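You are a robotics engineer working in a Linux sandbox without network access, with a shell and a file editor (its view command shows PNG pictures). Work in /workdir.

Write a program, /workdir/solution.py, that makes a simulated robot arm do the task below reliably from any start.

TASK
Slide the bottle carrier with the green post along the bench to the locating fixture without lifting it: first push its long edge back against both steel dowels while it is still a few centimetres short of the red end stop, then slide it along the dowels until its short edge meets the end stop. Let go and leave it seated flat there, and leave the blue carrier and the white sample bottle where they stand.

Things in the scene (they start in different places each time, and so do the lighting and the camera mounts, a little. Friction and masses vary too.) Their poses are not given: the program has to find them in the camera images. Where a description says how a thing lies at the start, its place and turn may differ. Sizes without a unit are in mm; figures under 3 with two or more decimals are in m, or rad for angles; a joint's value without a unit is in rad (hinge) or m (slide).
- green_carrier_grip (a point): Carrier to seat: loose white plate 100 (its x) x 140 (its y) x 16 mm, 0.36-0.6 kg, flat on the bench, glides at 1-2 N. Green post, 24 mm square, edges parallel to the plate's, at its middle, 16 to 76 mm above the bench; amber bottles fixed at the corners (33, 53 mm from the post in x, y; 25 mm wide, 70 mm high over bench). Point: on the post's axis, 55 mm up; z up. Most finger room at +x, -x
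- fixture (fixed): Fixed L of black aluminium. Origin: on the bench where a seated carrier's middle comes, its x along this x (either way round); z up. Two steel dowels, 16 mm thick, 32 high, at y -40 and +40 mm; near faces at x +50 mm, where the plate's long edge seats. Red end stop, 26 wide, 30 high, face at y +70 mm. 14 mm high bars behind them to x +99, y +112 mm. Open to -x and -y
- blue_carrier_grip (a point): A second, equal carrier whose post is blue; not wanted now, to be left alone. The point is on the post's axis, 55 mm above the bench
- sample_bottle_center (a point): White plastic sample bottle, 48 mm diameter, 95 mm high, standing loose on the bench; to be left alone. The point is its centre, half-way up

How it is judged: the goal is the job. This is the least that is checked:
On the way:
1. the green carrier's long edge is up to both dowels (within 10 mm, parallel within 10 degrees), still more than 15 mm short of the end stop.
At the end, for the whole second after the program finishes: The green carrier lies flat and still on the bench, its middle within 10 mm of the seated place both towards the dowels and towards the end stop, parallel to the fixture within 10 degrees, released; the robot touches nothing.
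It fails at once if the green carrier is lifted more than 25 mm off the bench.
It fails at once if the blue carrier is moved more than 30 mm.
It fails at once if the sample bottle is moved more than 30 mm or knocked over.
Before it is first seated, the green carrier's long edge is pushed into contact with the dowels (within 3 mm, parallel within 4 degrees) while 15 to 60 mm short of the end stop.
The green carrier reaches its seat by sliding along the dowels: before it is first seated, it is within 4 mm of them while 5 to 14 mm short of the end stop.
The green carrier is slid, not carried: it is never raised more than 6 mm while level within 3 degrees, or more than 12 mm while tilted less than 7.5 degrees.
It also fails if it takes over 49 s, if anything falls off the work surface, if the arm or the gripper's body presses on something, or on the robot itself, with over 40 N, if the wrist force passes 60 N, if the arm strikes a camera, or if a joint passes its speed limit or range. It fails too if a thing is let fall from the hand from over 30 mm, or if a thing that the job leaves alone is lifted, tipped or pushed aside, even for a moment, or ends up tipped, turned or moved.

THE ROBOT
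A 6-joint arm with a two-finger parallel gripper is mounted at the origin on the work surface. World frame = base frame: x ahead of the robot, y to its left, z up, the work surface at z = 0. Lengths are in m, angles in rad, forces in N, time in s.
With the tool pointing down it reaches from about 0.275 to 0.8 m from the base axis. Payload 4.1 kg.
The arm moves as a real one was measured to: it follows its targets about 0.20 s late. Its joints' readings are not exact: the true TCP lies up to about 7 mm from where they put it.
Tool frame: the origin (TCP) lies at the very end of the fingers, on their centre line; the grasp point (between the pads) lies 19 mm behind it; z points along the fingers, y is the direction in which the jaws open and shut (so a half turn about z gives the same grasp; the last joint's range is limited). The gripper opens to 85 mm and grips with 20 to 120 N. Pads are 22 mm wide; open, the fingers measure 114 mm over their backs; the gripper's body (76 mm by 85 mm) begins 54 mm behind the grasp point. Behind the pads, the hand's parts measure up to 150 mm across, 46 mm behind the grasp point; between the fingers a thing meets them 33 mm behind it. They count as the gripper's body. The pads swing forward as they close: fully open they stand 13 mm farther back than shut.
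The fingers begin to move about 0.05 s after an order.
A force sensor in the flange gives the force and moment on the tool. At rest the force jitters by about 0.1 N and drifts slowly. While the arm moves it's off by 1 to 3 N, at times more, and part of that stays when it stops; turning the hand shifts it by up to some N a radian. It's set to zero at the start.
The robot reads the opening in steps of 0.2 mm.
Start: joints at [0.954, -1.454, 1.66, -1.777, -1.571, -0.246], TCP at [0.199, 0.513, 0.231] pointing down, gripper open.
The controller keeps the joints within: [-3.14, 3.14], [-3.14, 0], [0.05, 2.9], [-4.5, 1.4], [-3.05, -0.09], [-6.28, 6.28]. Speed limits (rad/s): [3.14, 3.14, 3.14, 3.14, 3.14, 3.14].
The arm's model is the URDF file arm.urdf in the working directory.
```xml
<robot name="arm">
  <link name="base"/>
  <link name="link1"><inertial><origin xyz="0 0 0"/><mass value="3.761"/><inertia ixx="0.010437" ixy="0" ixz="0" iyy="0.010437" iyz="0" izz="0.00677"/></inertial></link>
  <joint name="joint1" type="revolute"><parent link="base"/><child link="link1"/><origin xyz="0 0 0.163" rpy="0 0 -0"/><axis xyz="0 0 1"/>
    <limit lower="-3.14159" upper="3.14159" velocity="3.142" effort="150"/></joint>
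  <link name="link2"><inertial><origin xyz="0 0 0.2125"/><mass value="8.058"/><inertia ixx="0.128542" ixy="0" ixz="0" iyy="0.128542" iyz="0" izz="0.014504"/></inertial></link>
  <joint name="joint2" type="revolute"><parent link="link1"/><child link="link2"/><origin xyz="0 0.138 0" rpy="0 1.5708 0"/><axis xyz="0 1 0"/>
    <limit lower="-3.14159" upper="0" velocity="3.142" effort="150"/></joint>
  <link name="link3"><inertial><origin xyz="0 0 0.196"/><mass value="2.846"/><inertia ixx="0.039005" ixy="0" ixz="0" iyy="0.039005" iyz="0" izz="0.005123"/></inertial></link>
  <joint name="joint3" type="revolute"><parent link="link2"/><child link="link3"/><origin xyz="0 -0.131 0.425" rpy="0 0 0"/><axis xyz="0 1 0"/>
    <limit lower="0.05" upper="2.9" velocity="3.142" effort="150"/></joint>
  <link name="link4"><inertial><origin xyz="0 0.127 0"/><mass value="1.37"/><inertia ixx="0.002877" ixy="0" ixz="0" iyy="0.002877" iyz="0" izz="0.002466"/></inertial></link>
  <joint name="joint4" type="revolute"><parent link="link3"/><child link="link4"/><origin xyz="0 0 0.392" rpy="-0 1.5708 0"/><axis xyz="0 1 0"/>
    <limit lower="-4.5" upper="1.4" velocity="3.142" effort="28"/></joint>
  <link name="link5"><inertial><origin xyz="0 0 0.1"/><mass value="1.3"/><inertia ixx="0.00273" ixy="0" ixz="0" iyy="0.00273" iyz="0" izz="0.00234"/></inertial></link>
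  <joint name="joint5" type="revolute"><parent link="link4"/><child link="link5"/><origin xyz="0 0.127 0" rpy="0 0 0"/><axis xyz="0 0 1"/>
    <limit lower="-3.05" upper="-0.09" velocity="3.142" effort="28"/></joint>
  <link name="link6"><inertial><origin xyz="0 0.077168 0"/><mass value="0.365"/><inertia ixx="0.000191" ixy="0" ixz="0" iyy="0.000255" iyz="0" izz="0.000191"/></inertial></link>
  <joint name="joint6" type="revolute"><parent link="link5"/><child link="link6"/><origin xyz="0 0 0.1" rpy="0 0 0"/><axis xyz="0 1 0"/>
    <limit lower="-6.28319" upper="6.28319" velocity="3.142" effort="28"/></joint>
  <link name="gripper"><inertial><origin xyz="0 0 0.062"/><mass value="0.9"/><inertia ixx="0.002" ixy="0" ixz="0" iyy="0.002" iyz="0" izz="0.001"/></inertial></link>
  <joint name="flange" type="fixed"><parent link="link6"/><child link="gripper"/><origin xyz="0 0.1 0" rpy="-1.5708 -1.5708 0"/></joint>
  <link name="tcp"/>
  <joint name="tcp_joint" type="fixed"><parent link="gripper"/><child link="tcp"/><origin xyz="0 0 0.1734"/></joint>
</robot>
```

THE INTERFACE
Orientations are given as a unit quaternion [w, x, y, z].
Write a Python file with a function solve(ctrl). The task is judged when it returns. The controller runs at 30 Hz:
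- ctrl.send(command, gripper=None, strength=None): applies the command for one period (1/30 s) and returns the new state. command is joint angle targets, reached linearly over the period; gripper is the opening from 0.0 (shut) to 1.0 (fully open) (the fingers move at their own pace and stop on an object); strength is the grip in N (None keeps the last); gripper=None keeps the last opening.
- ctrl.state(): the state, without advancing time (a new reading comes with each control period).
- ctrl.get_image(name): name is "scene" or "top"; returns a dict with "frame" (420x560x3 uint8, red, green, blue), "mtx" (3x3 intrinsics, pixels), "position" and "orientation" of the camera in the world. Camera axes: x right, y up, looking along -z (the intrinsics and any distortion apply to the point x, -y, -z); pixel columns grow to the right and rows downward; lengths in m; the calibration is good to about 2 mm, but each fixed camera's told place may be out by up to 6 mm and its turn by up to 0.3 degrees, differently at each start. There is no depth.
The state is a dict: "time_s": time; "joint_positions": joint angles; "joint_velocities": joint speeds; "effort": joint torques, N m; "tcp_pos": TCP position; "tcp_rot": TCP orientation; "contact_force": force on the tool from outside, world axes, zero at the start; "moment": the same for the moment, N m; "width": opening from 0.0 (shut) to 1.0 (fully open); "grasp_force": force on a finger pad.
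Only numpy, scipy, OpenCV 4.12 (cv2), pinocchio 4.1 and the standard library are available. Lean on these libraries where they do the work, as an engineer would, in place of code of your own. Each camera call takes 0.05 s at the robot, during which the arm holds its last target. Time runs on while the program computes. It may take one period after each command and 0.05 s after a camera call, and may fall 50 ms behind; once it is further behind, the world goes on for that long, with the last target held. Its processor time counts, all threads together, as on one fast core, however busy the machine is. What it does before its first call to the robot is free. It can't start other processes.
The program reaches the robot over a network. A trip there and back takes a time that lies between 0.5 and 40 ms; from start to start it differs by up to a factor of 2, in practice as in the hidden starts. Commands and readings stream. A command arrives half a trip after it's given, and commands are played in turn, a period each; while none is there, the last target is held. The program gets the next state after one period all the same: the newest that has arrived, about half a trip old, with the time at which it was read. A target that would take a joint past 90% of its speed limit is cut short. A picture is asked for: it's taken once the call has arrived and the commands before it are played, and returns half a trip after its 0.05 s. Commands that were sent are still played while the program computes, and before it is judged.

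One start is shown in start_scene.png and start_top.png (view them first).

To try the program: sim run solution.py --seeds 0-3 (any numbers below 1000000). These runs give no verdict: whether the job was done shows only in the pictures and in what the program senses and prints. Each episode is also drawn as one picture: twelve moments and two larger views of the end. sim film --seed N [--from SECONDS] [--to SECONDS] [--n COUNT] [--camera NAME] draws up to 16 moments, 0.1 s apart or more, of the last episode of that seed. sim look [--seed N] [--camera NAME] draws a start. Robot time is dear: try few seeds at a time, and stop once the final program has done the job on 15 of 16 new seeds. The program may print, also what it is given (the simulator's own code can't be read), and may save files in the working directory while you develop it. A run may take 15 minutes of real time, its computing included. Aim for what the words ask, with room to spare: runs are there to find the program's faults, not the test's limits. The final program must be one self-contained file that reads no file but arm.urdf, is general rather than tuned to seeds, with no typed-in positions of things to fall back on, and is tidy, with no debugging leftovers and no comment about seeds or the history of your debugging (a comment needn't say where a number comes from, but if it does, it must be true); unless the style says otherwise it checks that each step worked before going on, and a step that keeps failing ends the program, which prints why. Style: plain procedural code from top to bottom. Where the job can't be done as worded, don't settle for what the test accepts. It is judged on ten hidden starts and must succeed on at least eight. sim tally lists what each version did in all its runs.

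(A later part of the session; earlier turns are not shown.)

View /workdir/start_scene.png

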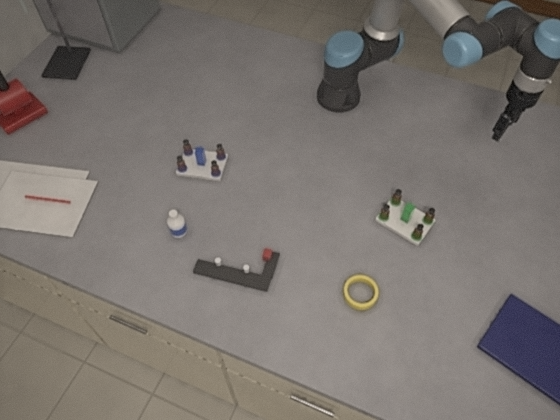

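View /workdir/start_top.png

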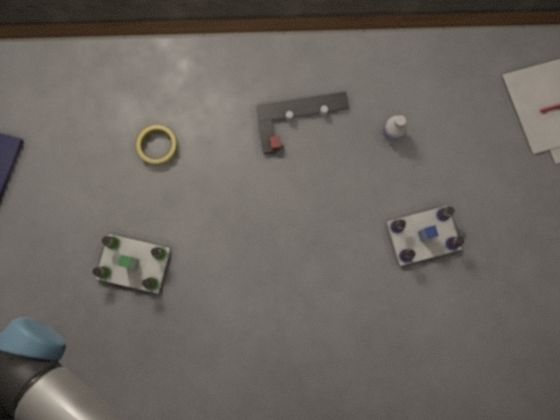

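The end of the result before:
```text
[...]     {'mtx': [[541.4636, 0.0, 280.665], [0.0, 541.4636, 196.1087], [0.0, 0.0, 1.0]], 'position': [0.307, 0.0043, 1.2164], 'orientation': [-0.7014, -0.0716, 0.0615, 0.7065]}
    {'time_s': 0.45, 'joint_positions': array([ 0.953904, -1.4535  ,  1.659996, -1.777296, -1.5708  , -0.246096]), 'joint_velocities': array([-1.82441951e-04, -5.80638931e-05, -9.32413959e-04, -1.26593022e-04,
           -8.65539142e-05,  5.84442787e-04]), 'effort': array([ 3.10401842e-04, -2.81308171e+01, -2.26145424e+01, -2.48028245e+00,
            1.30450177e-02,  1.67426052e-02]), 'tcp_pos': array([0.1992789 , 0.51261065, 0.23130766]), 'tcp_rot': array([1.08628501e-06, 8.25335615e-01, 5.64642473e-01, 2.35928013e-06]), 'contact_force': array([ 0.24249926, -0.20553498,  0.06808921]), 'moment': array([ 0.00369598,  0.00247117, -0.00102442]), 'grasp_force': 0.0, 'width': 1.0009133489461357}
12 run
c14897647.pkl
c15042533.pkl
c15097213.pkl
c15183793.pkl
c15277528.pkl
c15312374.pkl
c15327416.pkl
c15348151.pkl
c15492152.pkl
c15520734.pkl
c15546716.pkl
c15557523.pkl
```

```bash
cd /workdir; cd data; i=0; for f in 15042533 15183793 15520734 15492152 15097213 15312374 15348151 14897647 15546716 15327416 15557523 15277528; do mv c$f.pkl s$i.pkl; i=$((i+1)); done; cd ..
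cat > mont.py <<'E'
import pickle,cv2,numpy as np
for n in ('top','scene'):
    ims=[pickle.load(open(f'data/s{i}.pkl','rb'))[n][0]['frame'][...,::-1] for i in range(12)]
    cv2.imwrite(f'm_{n}.png',np.vstack([np.hstack(ims[r*3:r*3+3]) for r in range(4)]))
E
python mont.py
```

View /workdir/m_top.png

View /workdir/m_scene.png

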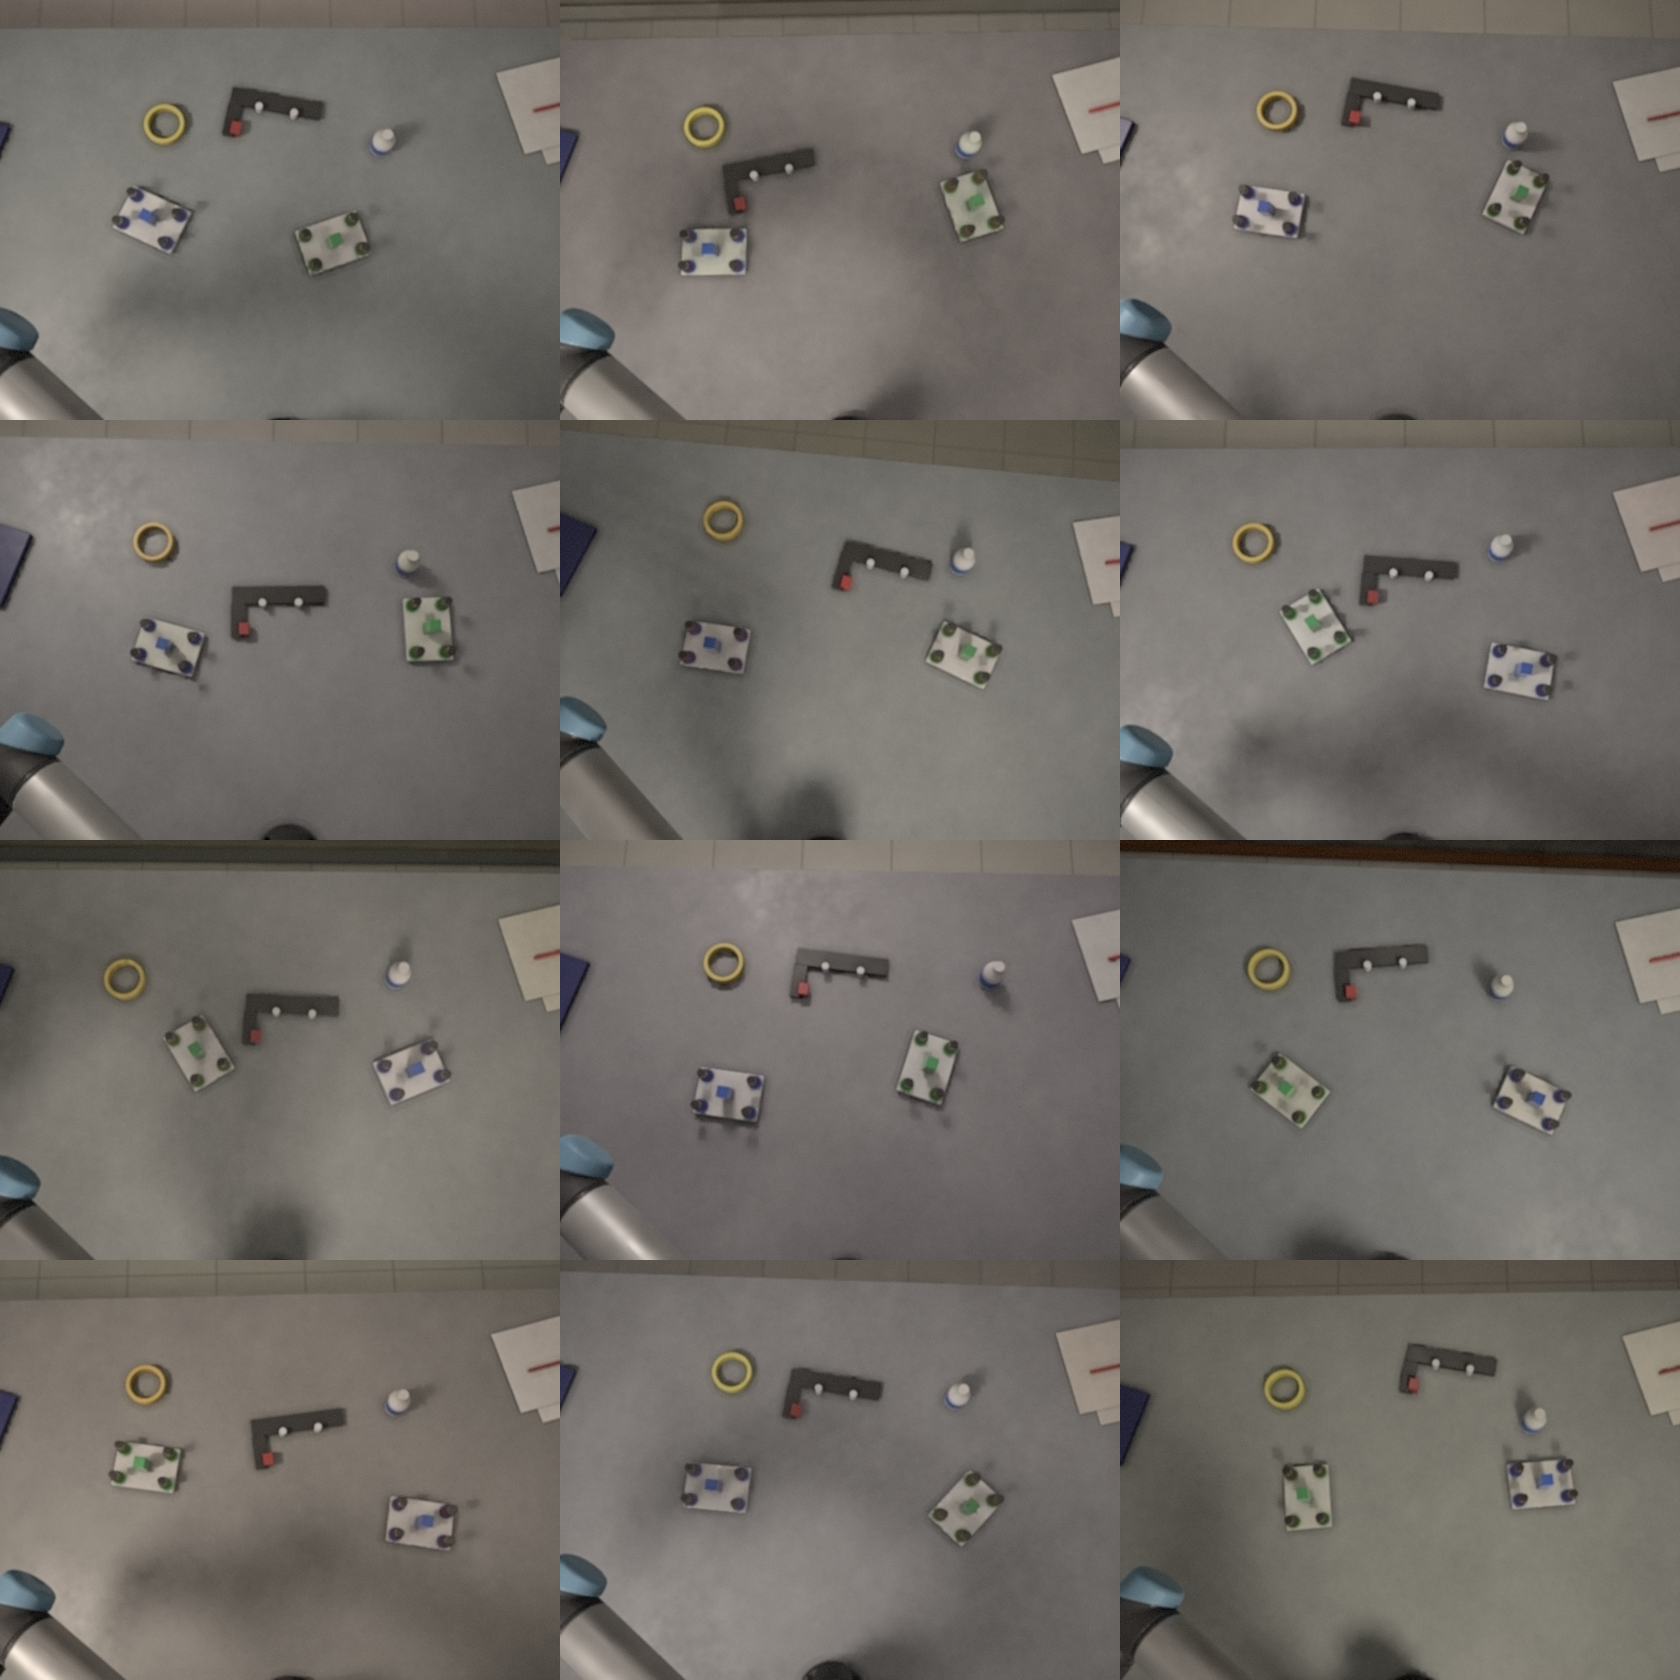

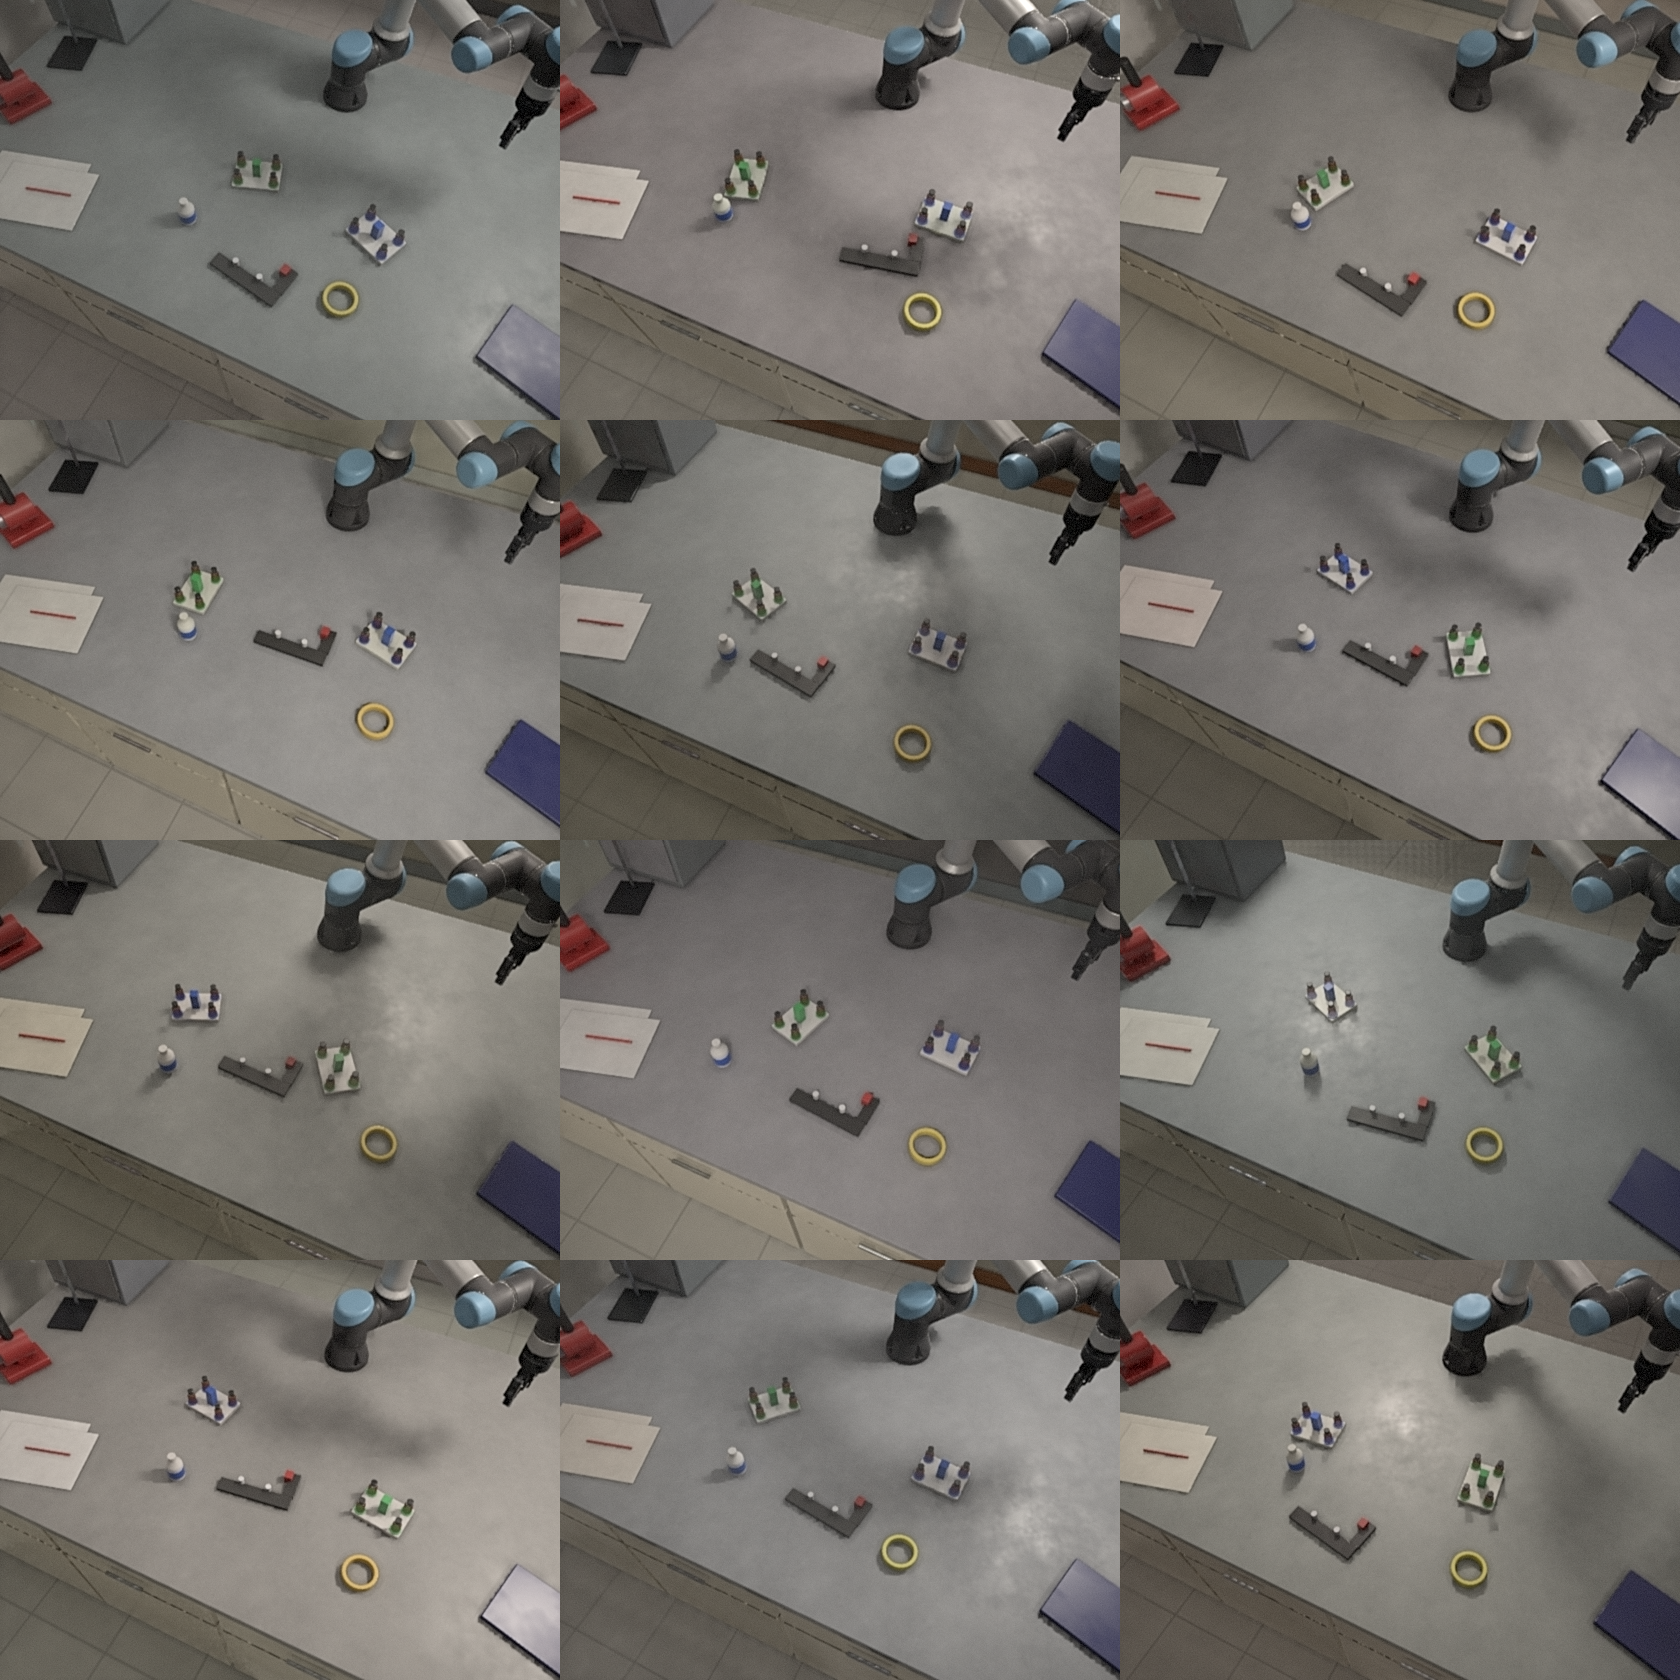

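```bash
cd /workdir; cat > zoom.py <<'E'
import pickle,cv2,numpy as np
from scipy.spatial.transform import Rotation as R
def rect(im,c,z,x0,x1,y0,y1,res):
    Rm=R.from_quat(np.roll(c['orientation'],-1)).as_matrix()@np.diag([1,-1,-1])
    xs=np.arange(x1,x0,-res); ys=np.arange(y1,y0,-res)
    X,Y=np.meshgrid(xs,ys,indexing='ij')
    P=(np.stack([X,Y,np.full_like(X,z)],-1)-c['position'])@Rm@np.array(c['mtx']).T
    return cv2.remap(im,(P[...,0]/P[...,2]).astype('f4'),(P[...,1]/P[...,2]).astype('f4'),cv2.INTER_CUBIC)
out=[]
for i in (5,8):
    d=pickle.load(open(f'data/s{i}.pkl','rb'))
    for n in ('top','scene'):
        im=np.mean([f['frame'] for f in d[n]],0)[...,::-1]
        out.append(np.clip(rect(im,d[n][0],.016,.38,.85,-.4,.4,.0005)*1.4,0,255))
cv2.imwrite('z1.png',np.vstack(out[:2]));cv2.imwrite('z2.png',np.vstack(out[2:]))
print(d['top'][0].keys())
E
python zoom.py
```

View /workdir/z1.png

View /workdir/z2.png

```text
dict_keys(['frame', 'mtx', 'position', 'orientation'])
[ WARN:0@1.153] global loadsave.cpp:1063 imwrite_ Unsupported depth image for selected encoder is fallbacked to CV_8U.
```

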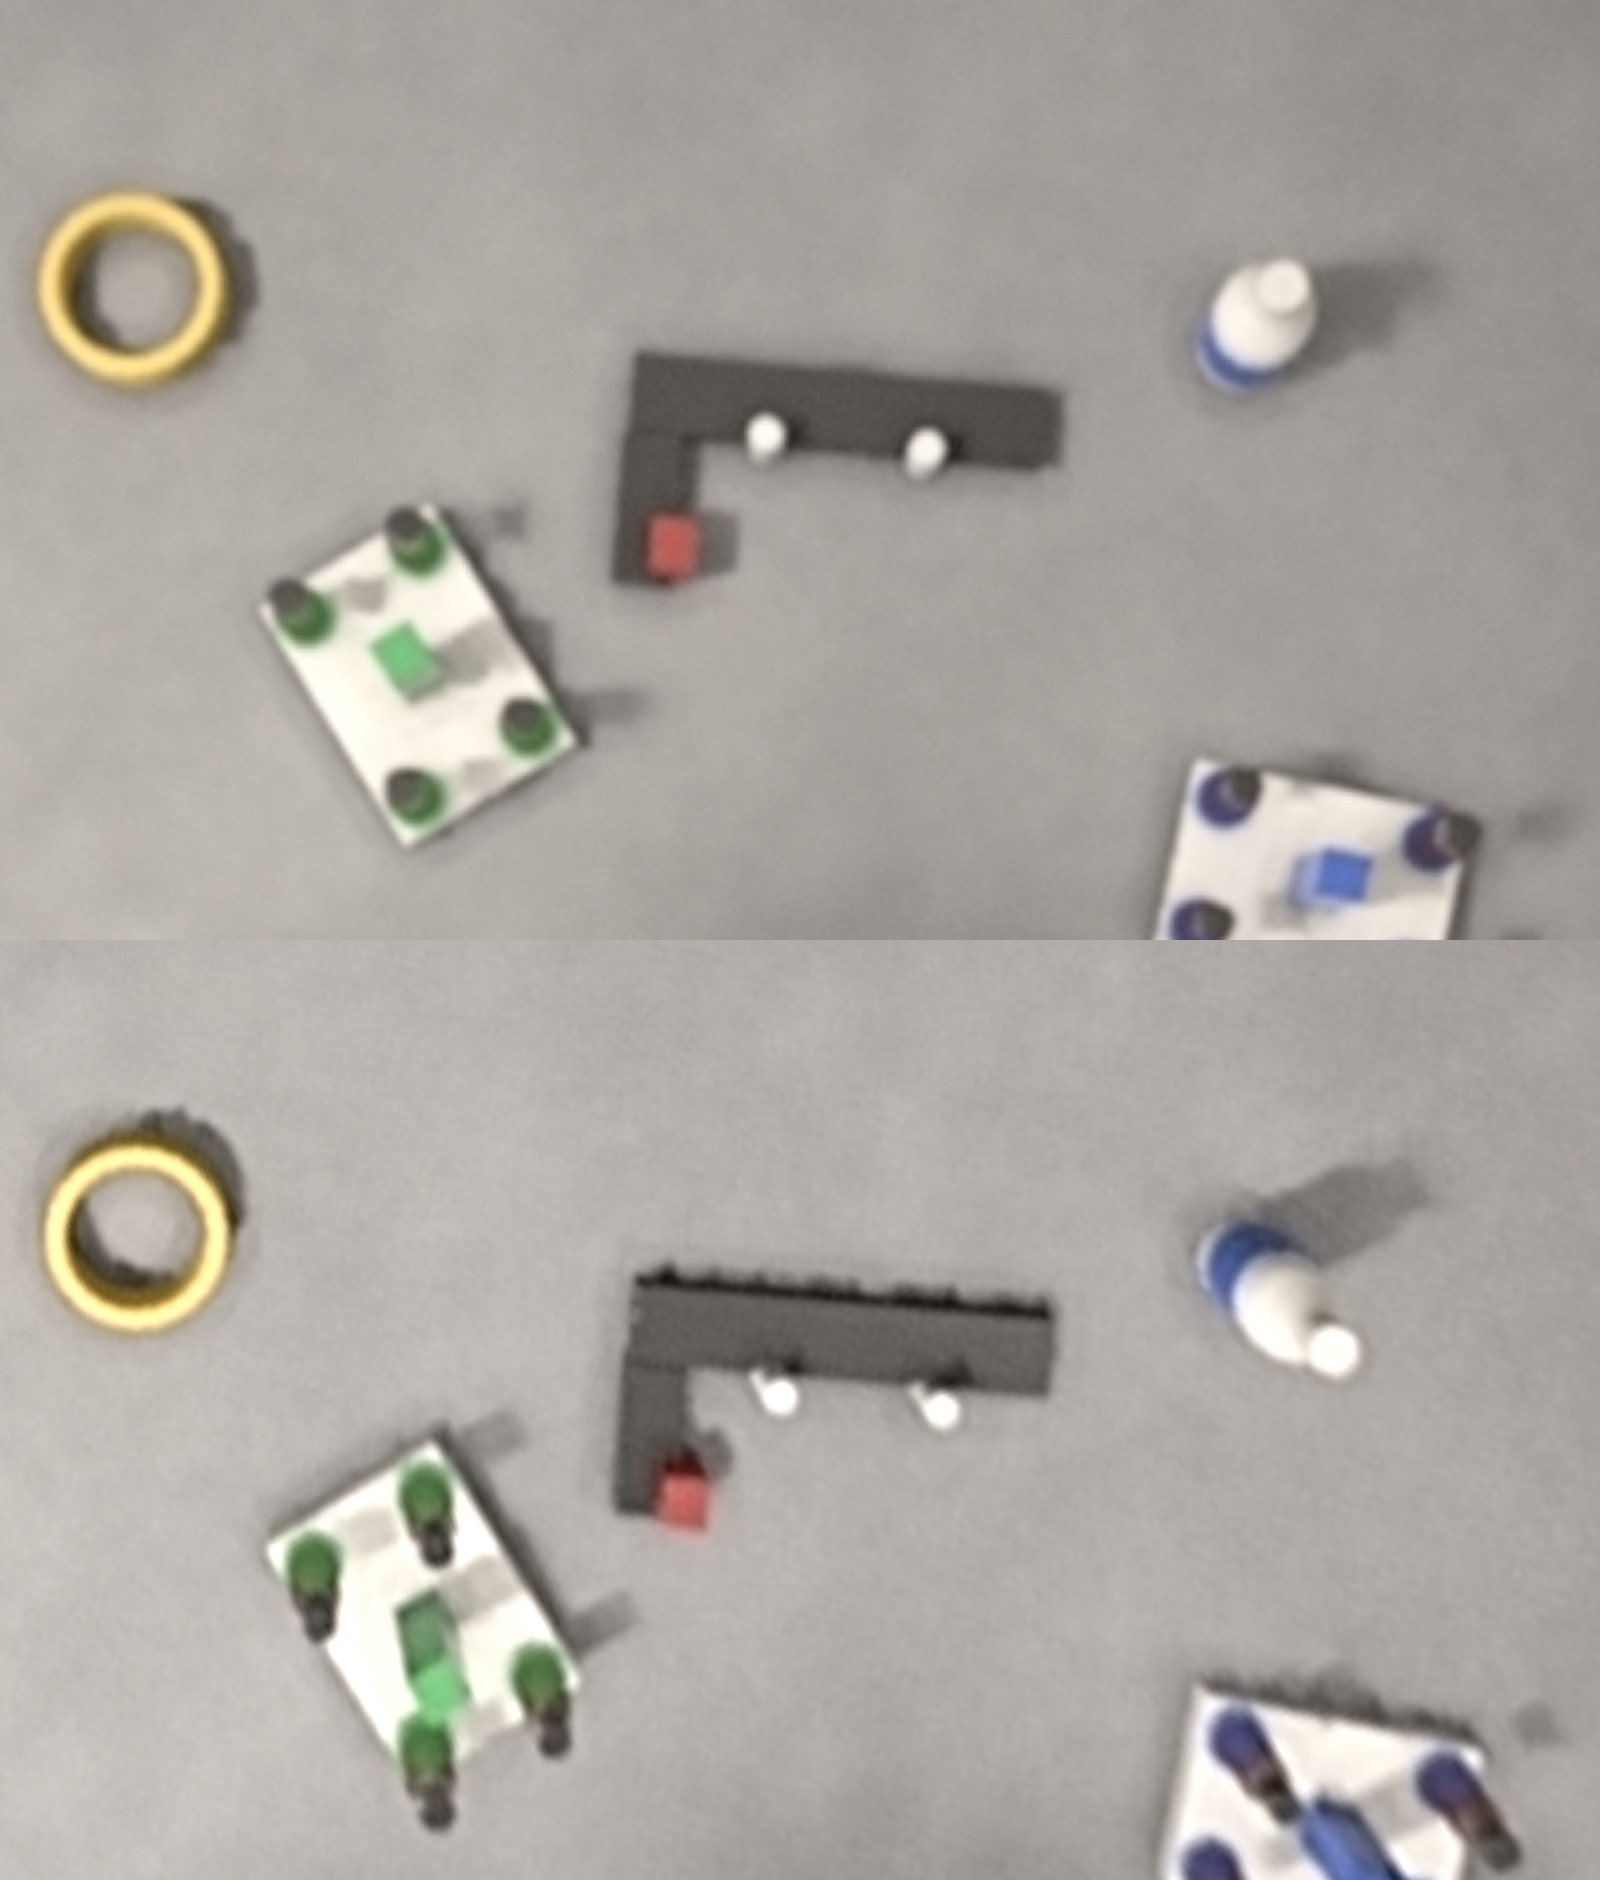

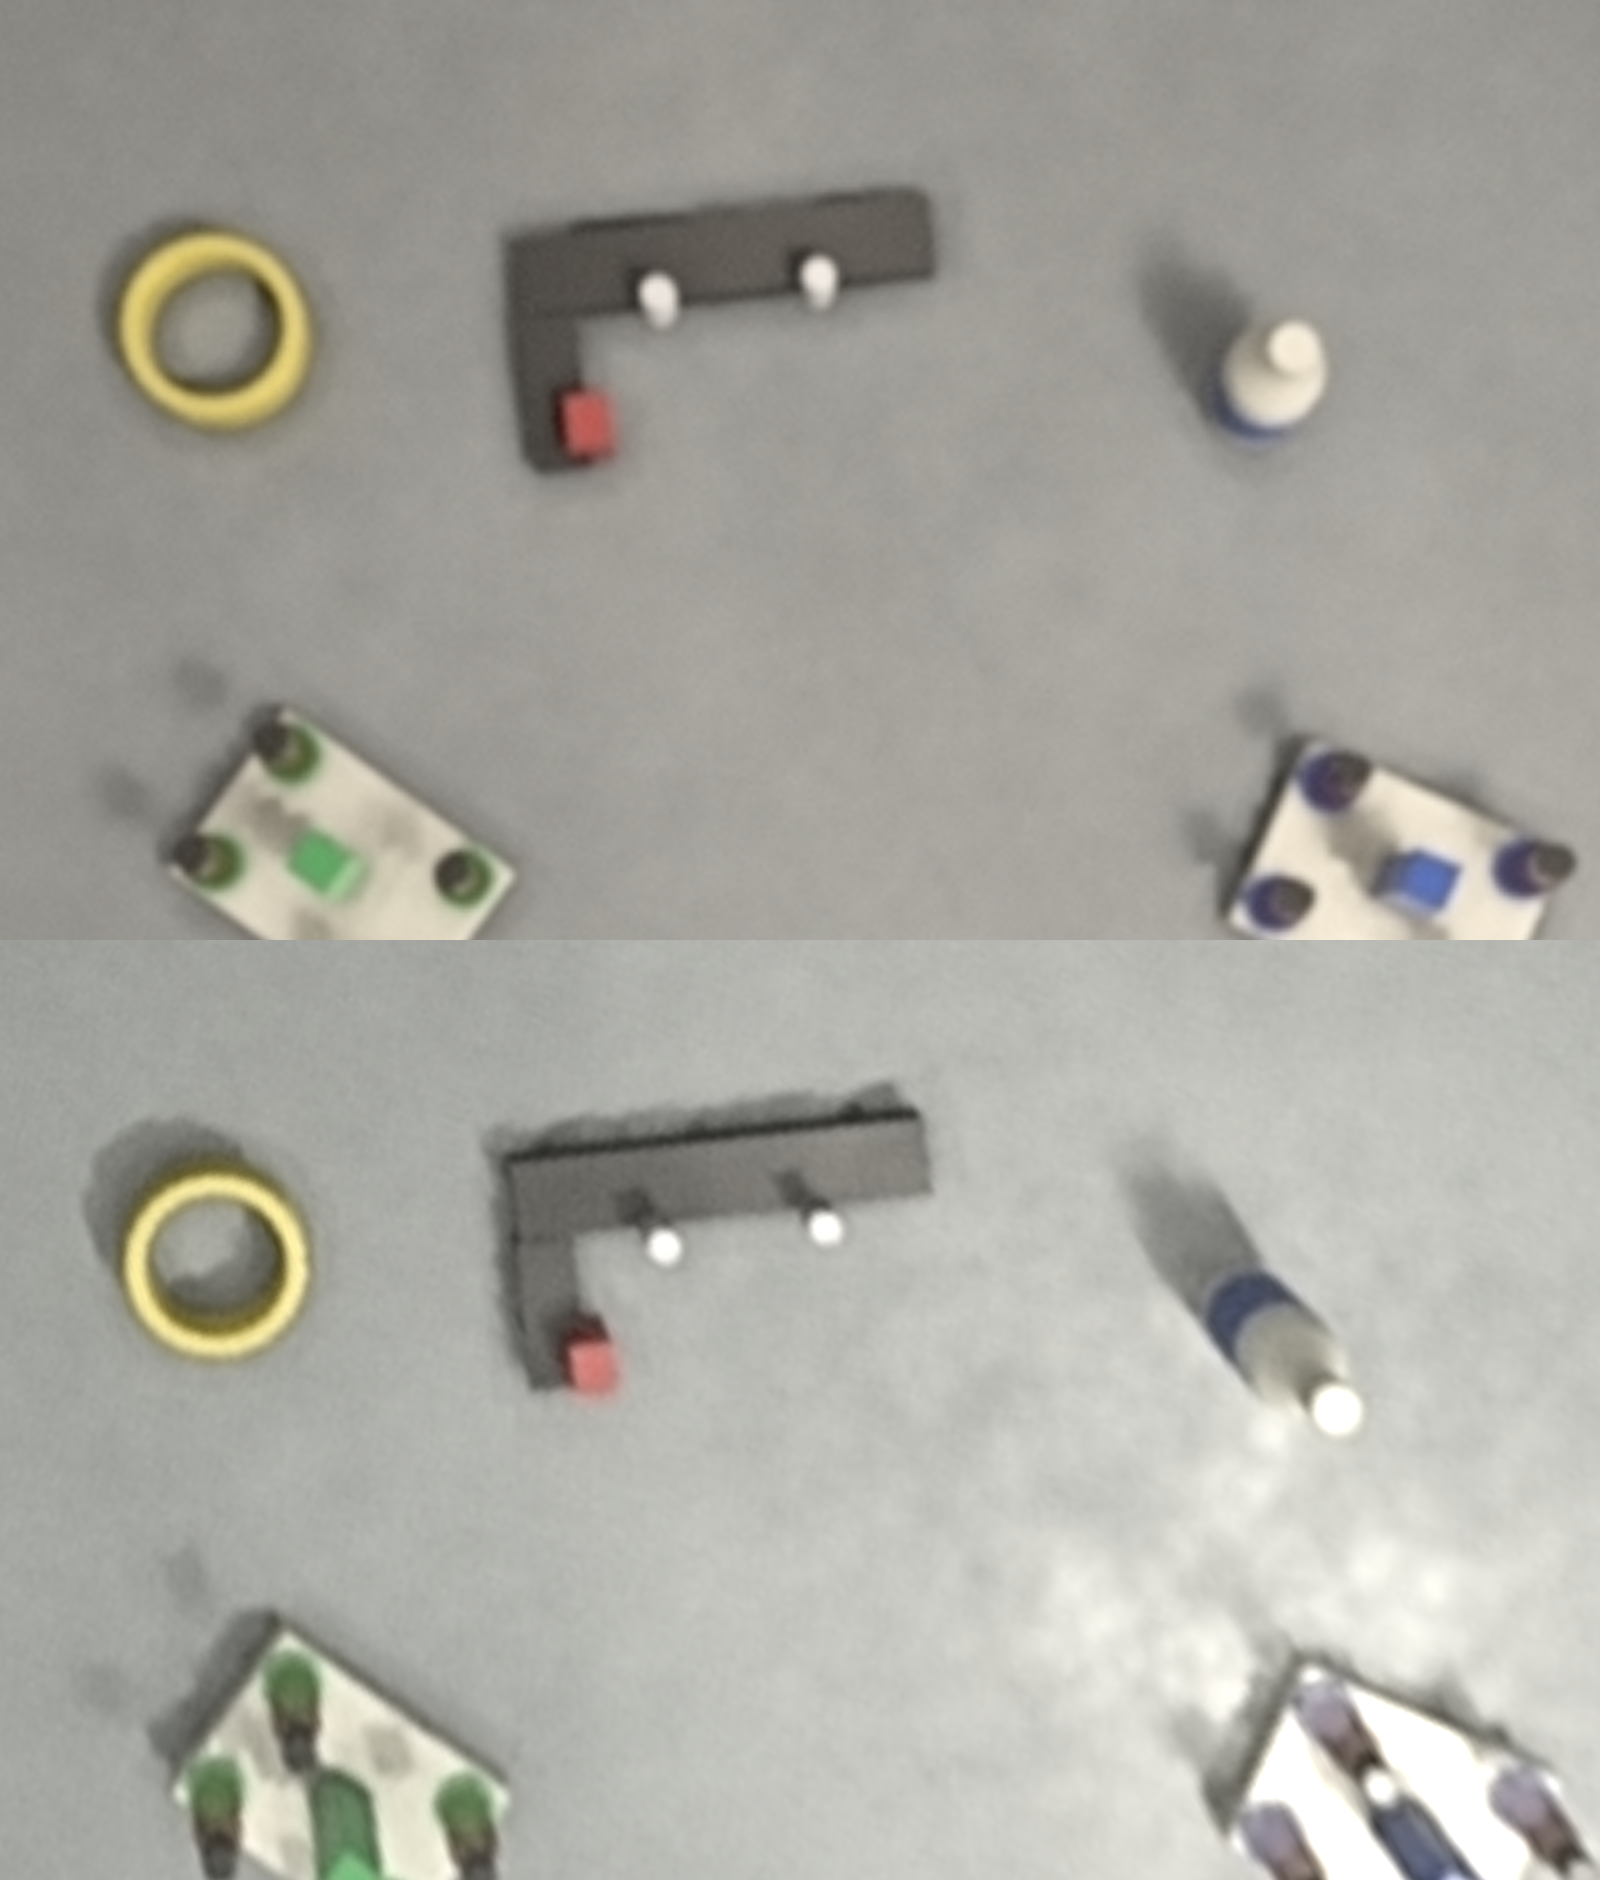

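```bash
cd /workdir; cat > vis.py <<'E'
import cv2
import numpy as np
from scipy.optimize import least_squares
from scipy.spatial.transform import Rotation
cv2.setNumThreads(1)

def box(x0, x1, y0, y1):
    return np.array([[x0, y0], [x1, y0], [x1, y1], [x0, y1]]) / 1000

def disc(x, y, r):
    a = np.linspace(0, 2 * np.pi, 16, endpoint=False)
    return np.c_[x + r * np.cos(a), y + r * np.sin(a)] / 1000

CORNERS = [(x, y) for x in (-33, 33) for y in (-53, 53)]
def carrier(p=(14.5,22,12.5,52,8)):
    return ([(box(-50, 50, -70, 70), 0, 16, 0), (box(-12, 12, -12, 12), 16, 76, 1)]
           + [(disc(x, y, p[0]), 16, p[1], 2) for x, y in CORNERS]
           + [(disc(x, y, p[2]), p[1], p[3], 3) for x, y in CORNERS]
           + [(disc(x, y, p[4]), p[3], 70, 4) for x, y in CORNERS])
def fixture(p=(59,-100,76,-13,94)):
    return [(box(p[0], 99, p[1], 112), 0, 14, 0), (box(p[3], p[0], p[2], 112), 0, 14, 0),
           (disc(58, -40, 8), 14, 32, 1), (disc(58, 40, 8), 14, 32, 1), (box(-13, 13, 70, p[4]), 14, 30, 2)]
def bottle(p=(12,45,68,12)):
    return [(disc(0,0,24),0,p[0],0),(disc(0,0,24),p[0],p[1],1),(disc(0,0,24),p[1],p[2],2),(disc(0,0,p[3]),p[2],95,3)]

def place(pose, xy):
    c, s = np.cos(pose[2]), np.sin(pose[2])
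    return np.asarray(xy) @ np.array([[c, s], [-s, c]]) + pose[:2]

def make_view(shots):
    s=shots[0]
    rot = Rotation.from_quat(np.roll(s["orientation"], -1)).as_matrix() * [1, -1, -1]
    eye = np.array(s["position"])
    return {"image": np.mean([f["frame"] for f in shots], axis=0).astype(np.float32), "eye": eye,
            "P": np.array(s["mtx"]) @ np.c_[rot.T, -rot.T @ eye]}

def project(view, xy, z):
    p = np.asarray(xy) @ view["P"][:, :2].T + z * view["P"][:, 2] + view["P"][:, 3]
    return p[..., :2] / p[..., 2:]

def draw(view, model, pose, corner, size, scale):
    canvas = np.zeros((size[1] * scale, size[0] * scale), np.uint8)
    parts = [(place(pose, xy), z0, z1, paint) for xy, z0, z1, paint in model]
    parts.sort(key=lambda p: (p[1] > 0, -round(np.linalg.norm(p[0].mean(0) - view["eye"][:2]), 4) if p[1] else 0, p[1]))
    for xy, z0, z1, paint in parts:
        low, high = (np.int32(((project(view, xy, z / 1000) - corner + 0.5) * scale - 0.5) * 16) for z in (z0, z1))
        cv2.fillConvexPoly(canvas, cv2.convexHull(np.r_[low, high]), 2 * paint + 1, cv2.LINE_8, 4)
        cv2.fillConvexPoly(canvas, high, 2 * paint + 2, cv2.LINE_8, 4)
    return canvas
E
cat > mean.py <<'E'
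from vis import *
import pickle,time
# coarse search test
def bench_map(view,z,res=.002):
    A=np.array([[res,0,.15],[0,res,-.5],[0,0,1]])
    H=(view['P'][:,[0,1,3]]+np.outer(view['P'][:,2]*z,[0,0,1]))@A
    return cv2.warpPerspective(view['image'],H,(360,500),flags=cv2.INTER_LINEAR|cv2.WARP_INVERSE_MAP,borderMode=cv2.BORDER_REPLICATE)
def search(g,shapes,angles,half):
    best=np.full(g.shape,-1.);ang=np.zeros(g.shape)
    pad=cv2.copyMakeBorder(g,half,half,half,half,cv2.BORDER_REPLICATE)
    for a in angles:
        t=np.zeros((2*half+1,)*2,'f4')
        for xy,v in shapes: cv2.fillConvexPoly(t,np.int32(np.round(place(np.array([0,0,a]),xy)/.002+half)),v)
        s=cv2.matchTemplate(pad,cv2.GaussianBlur(t,(0,0),1.5),cv2.TM_CCOEFF_NORMED)
        ang[s>best]=a;best=np.maximum(best,s)
    return best,ang
out={}
for i in range(12):
    d=pickle.load(open(f'data/s{i}.pkl','rb'));v=make_view(d['top'])
    t=time.time()
    g=np.log(bench_map(v,.016).mean(2)+5)
    b,a=search(g,[(box(-50,50,-70,70),1),(box(-12,12,-12,12),0)]+[(disc(x,y,14),-1) for x,y in CORNERS],np.radians(np.arange(0,180,6)),48)
    r=[]
    for k in range(3):
        _,m,_,l=cv2.minMaxLoc(b);r.append((.15+l[0]*.002,-.5+l[1]*.002,a[l[1],l[0]],m));cv2.circle(b,l,45,-1,-1)
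    f=fixture()
    b,a=search(g,[(f[0][0],-1),(f[1][0],-1),(f[2][0],1),(f[3][0],1)],np.radians(np.arange(-180,180,6)),80)
    for k in range(2):
        _,m,_,l=cv2.minMaxLoc(b);r.append((.15+l[0]*.002,-.5+l[1]*.002,a[l[1],l[0]],m));cv2.circle(b,l,45,-1,-1)
    print(i,round(time.time()-t,2),np.round(r,2).tolist());out[i]=r
pickle.dump(out,open('coarse.pkl','wb'))
E
python mean.py
```

```text
0 0.97 [[0.44, -0.11, 0.31, 0.77], [0.49, 0.28, 2.72, 0.67], [0.15, -0.16, 1.57, 0.39], [0.68, 0.02, -0.21, 0.92], [0.84, -0.0, 2.93, 0.64]]
1 0.82 [[0.51, -0.28, 1.88, 0.77], [0.42, 0.3, 0.0, 0.64], [0.8, -0.09, 1.78, 0.46], [0.54, 0.16, 0.21, 0.79], [0.69, 0.19, -3.04, 0.62]]
2 0.83 [[0.55, -0.26, 1.15, 0.72], [0.51, 0.29, 3.04, 0.69], [0.58, 0.47, 1.99, 0.44], [0.71, 0.03, -0.21, 0.85], [0.86, 0.01, 2.93, 0.62]]
3 0.94 [[0.5, -0.31, 1.68, 0.64], [0.45, 0.28, 2.93, 0.6], [0.72, 0.5, 2.93, 0.38], [0.49, 0.02, 0.0, 0.85], [0.65, 0.04, -3.14, 0.67]]
4 0.93 [[0.45, 0.29, 3.04, 0.69], [0.48, -0.26, 2.83, 0.66], [0.29, -0.27, 1.15, 0.45], [0.61, -0.06, -0.21, 0.89], [0.76, -0.08, 2.93, 0.62]]
5 0.91 [[0.41, -0.26, 2.93, 0.79], [0.51, 0.19, 2.09, 0.73], [0.54, 0.42, 1.78, 0.35], [0.57, -0.02, -0.1, 0.89], [0.72, -0.02, 3.04, 0.65]]
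6 0.85 [[0.47, -0.29, 0.42, 0.72], [0.51, 0.18, 2.09, 0.71], [0.17, 0.29, 2.93, 0.38], [0.54, -0.03, 0.0, 0.86], [0.7, -0.03, 3.04, 0.6]]
7 0.88 [[0.48, -0.17, 1.26, 0.7], [0.4, 0.27, 3.04, 0.65], [0.87, 0.24, 1.99, 0.47], [0.62, 0.03, -0.1, 0.7], [0.78, 0.02, 3.04, 0.59]]
8 1.01 [[0.42, 0.23, 2.51, 0.72], [0.41, -0.3, 2.72, 0.63], [0.15, -0.31, 1.57, 0.41], [0.65, 0.03, 0.1, 0.89], [0.8, 0.06, -3.04, 0.59]]
9 0.93 [[0.39, -0.3, 2.93, 0.75], [0.54, 0.31, 3.04, 0.6], [0.45, -0.48, 2.83, 0.4], [0.55, -0.05, 0.1, 0.91], [0.71, -0.02, -3.04, 0.67]]
10 0.87 [[0.41, -0.29, 0.84, 0.78], [0.44, 0.27, 3.04, 0.64], [0.17, 0.21, 1.05, 0.5], [0.61, 0.02, -0.1, 0.92], [0.77, 0.0, 2.93, 0.64]]
11 0.98 [[0.45, 0.23, 1.68, 0.68], [0.47, -0.29, 0.1, 0.65], [0.41, -0.05, 0.0, 0.42], [0.69, -0.09, -0.21, 0.89], [0.84, -0.11, 2.93, 0.6]]
```

```bash
cd /workdir; cat >> vis.py <<'E'

def misfit(view, model, pose, corner, size, used):
    canvas = draw(view, model, pose, corner, size, 6)
    cover = [cv2.GaussianBlur(cv2.resize(np.uint8(canvas == k) * 255, size, interpolation=cv2.INTER_AREA).astype(np.float32) / 255, (0, 0), BLUR)[used]
             for k in range(2 * max(p[3] for p in model) + 3)]
    rows, cols = np.nonzero(used)
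    A = np.column_stack(cover + [cover[0] * (rows / size[1] - 0.5), cover[0] * (cols / size[0] - 0.5)])
    seen = view["image"][rows + corner[1], cols + corner[0]]
    colours = np.linalg.solve(A.T @ A + 1e-3 * np.eye(A.shape[1]), A.T @ seen)
    return A @ colours - seen, colours
BLUR=0.8
def window(view, model, pose):
    pts = np.vstack([project(view, place(pose, xy), z / 1000) for xy, z0, z1, _ in model for z in (z0, z1)])
    corner = np.maximum(pts.min(0).astype(int) - 6, 0)
    size = tuple(np.minimum(pts.max(0).astype(int) + 7, view["image"].shape[1::-1]) - corner)
    used = cv2.dilate(draw(view, model, pose, corner, size, 1), np.ones((7, 7))) > 0
    return corner,size,used
def fit(view,mk,pose,p=()):
    p=np.array(p,float)
    for it in range(2):
        w=window(view,mk(p) if len(p) else mk(),pose)
        x0=np.r_[pose,p]; sc=np.r_[.001,.001,.015,np.ones(len(p))]
        f=lambda u:misfit(view,mk((x0+u*sc)[3:]) if len(p) else mk(),(x0+u*sc)[:3],*w)[0].ravel()
        jac=lambda u:np.column_stack([(f(u+e*.7)-f(u-e*.7))/1.4 for e in np.eye(len(u))])
        r=least_squares(f,np.zeros(len(x0)),jac,loss='soft_l1',f_scale=8,max_nfev=8,x_scale=5.)
        x=x0+r.x*sc;pose,p=x[:3],x[3:]
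    return pose,p,np.sqrt(np.mean(r.fun**2))
E
cat > dims.py <<'E'
from vis import *
import pickle,time
np.set_printoptions(precision=1,suppress=True,linewidth=150)
C=pickle.load(open('coarse.pkl','rb'))
for mk,idx,p0 in ((fixture,3,(59,-100,76,-13,94)),(carrier,0,(14.5,22,12.5,52,8))):
  for n in('top','scene'):
    P=[]
    for i in range(12):
        d=pickle.load(open(f'data/s{i}.pkl','rb'));v=make_view(d[n])
        pose,_,_=fit(v,mk,np.array(C[i][idx][:3]))
        pose,p,e=fit(v,mk,pose,p0);P.append(np.r_[p,e])
    print(n,np.median(P,0),np.std(P,0))
E
OMP_NUM_THREADS=1 python dims.py
```

```text
top [  57.  -102.    77.5  -17.2   92.     7.3] [1.2 3.1 3.2 1.2 0.5 1.6]
scene [ 58.7 -99.4  78.3 -16.9  93.2   9.2] [0.8 0.6 2.6 1.2 1.5 1.4]
top [15.8 23.9 11.9 53.8  8.7 10.8] [0.7 3.4 0.5 5.2 0.8 2.2]
scene [14.  23.5 11.6 48.1  8.2 13.4] [0.5 2.1 0.3 1.8 0.5 3.3]
```

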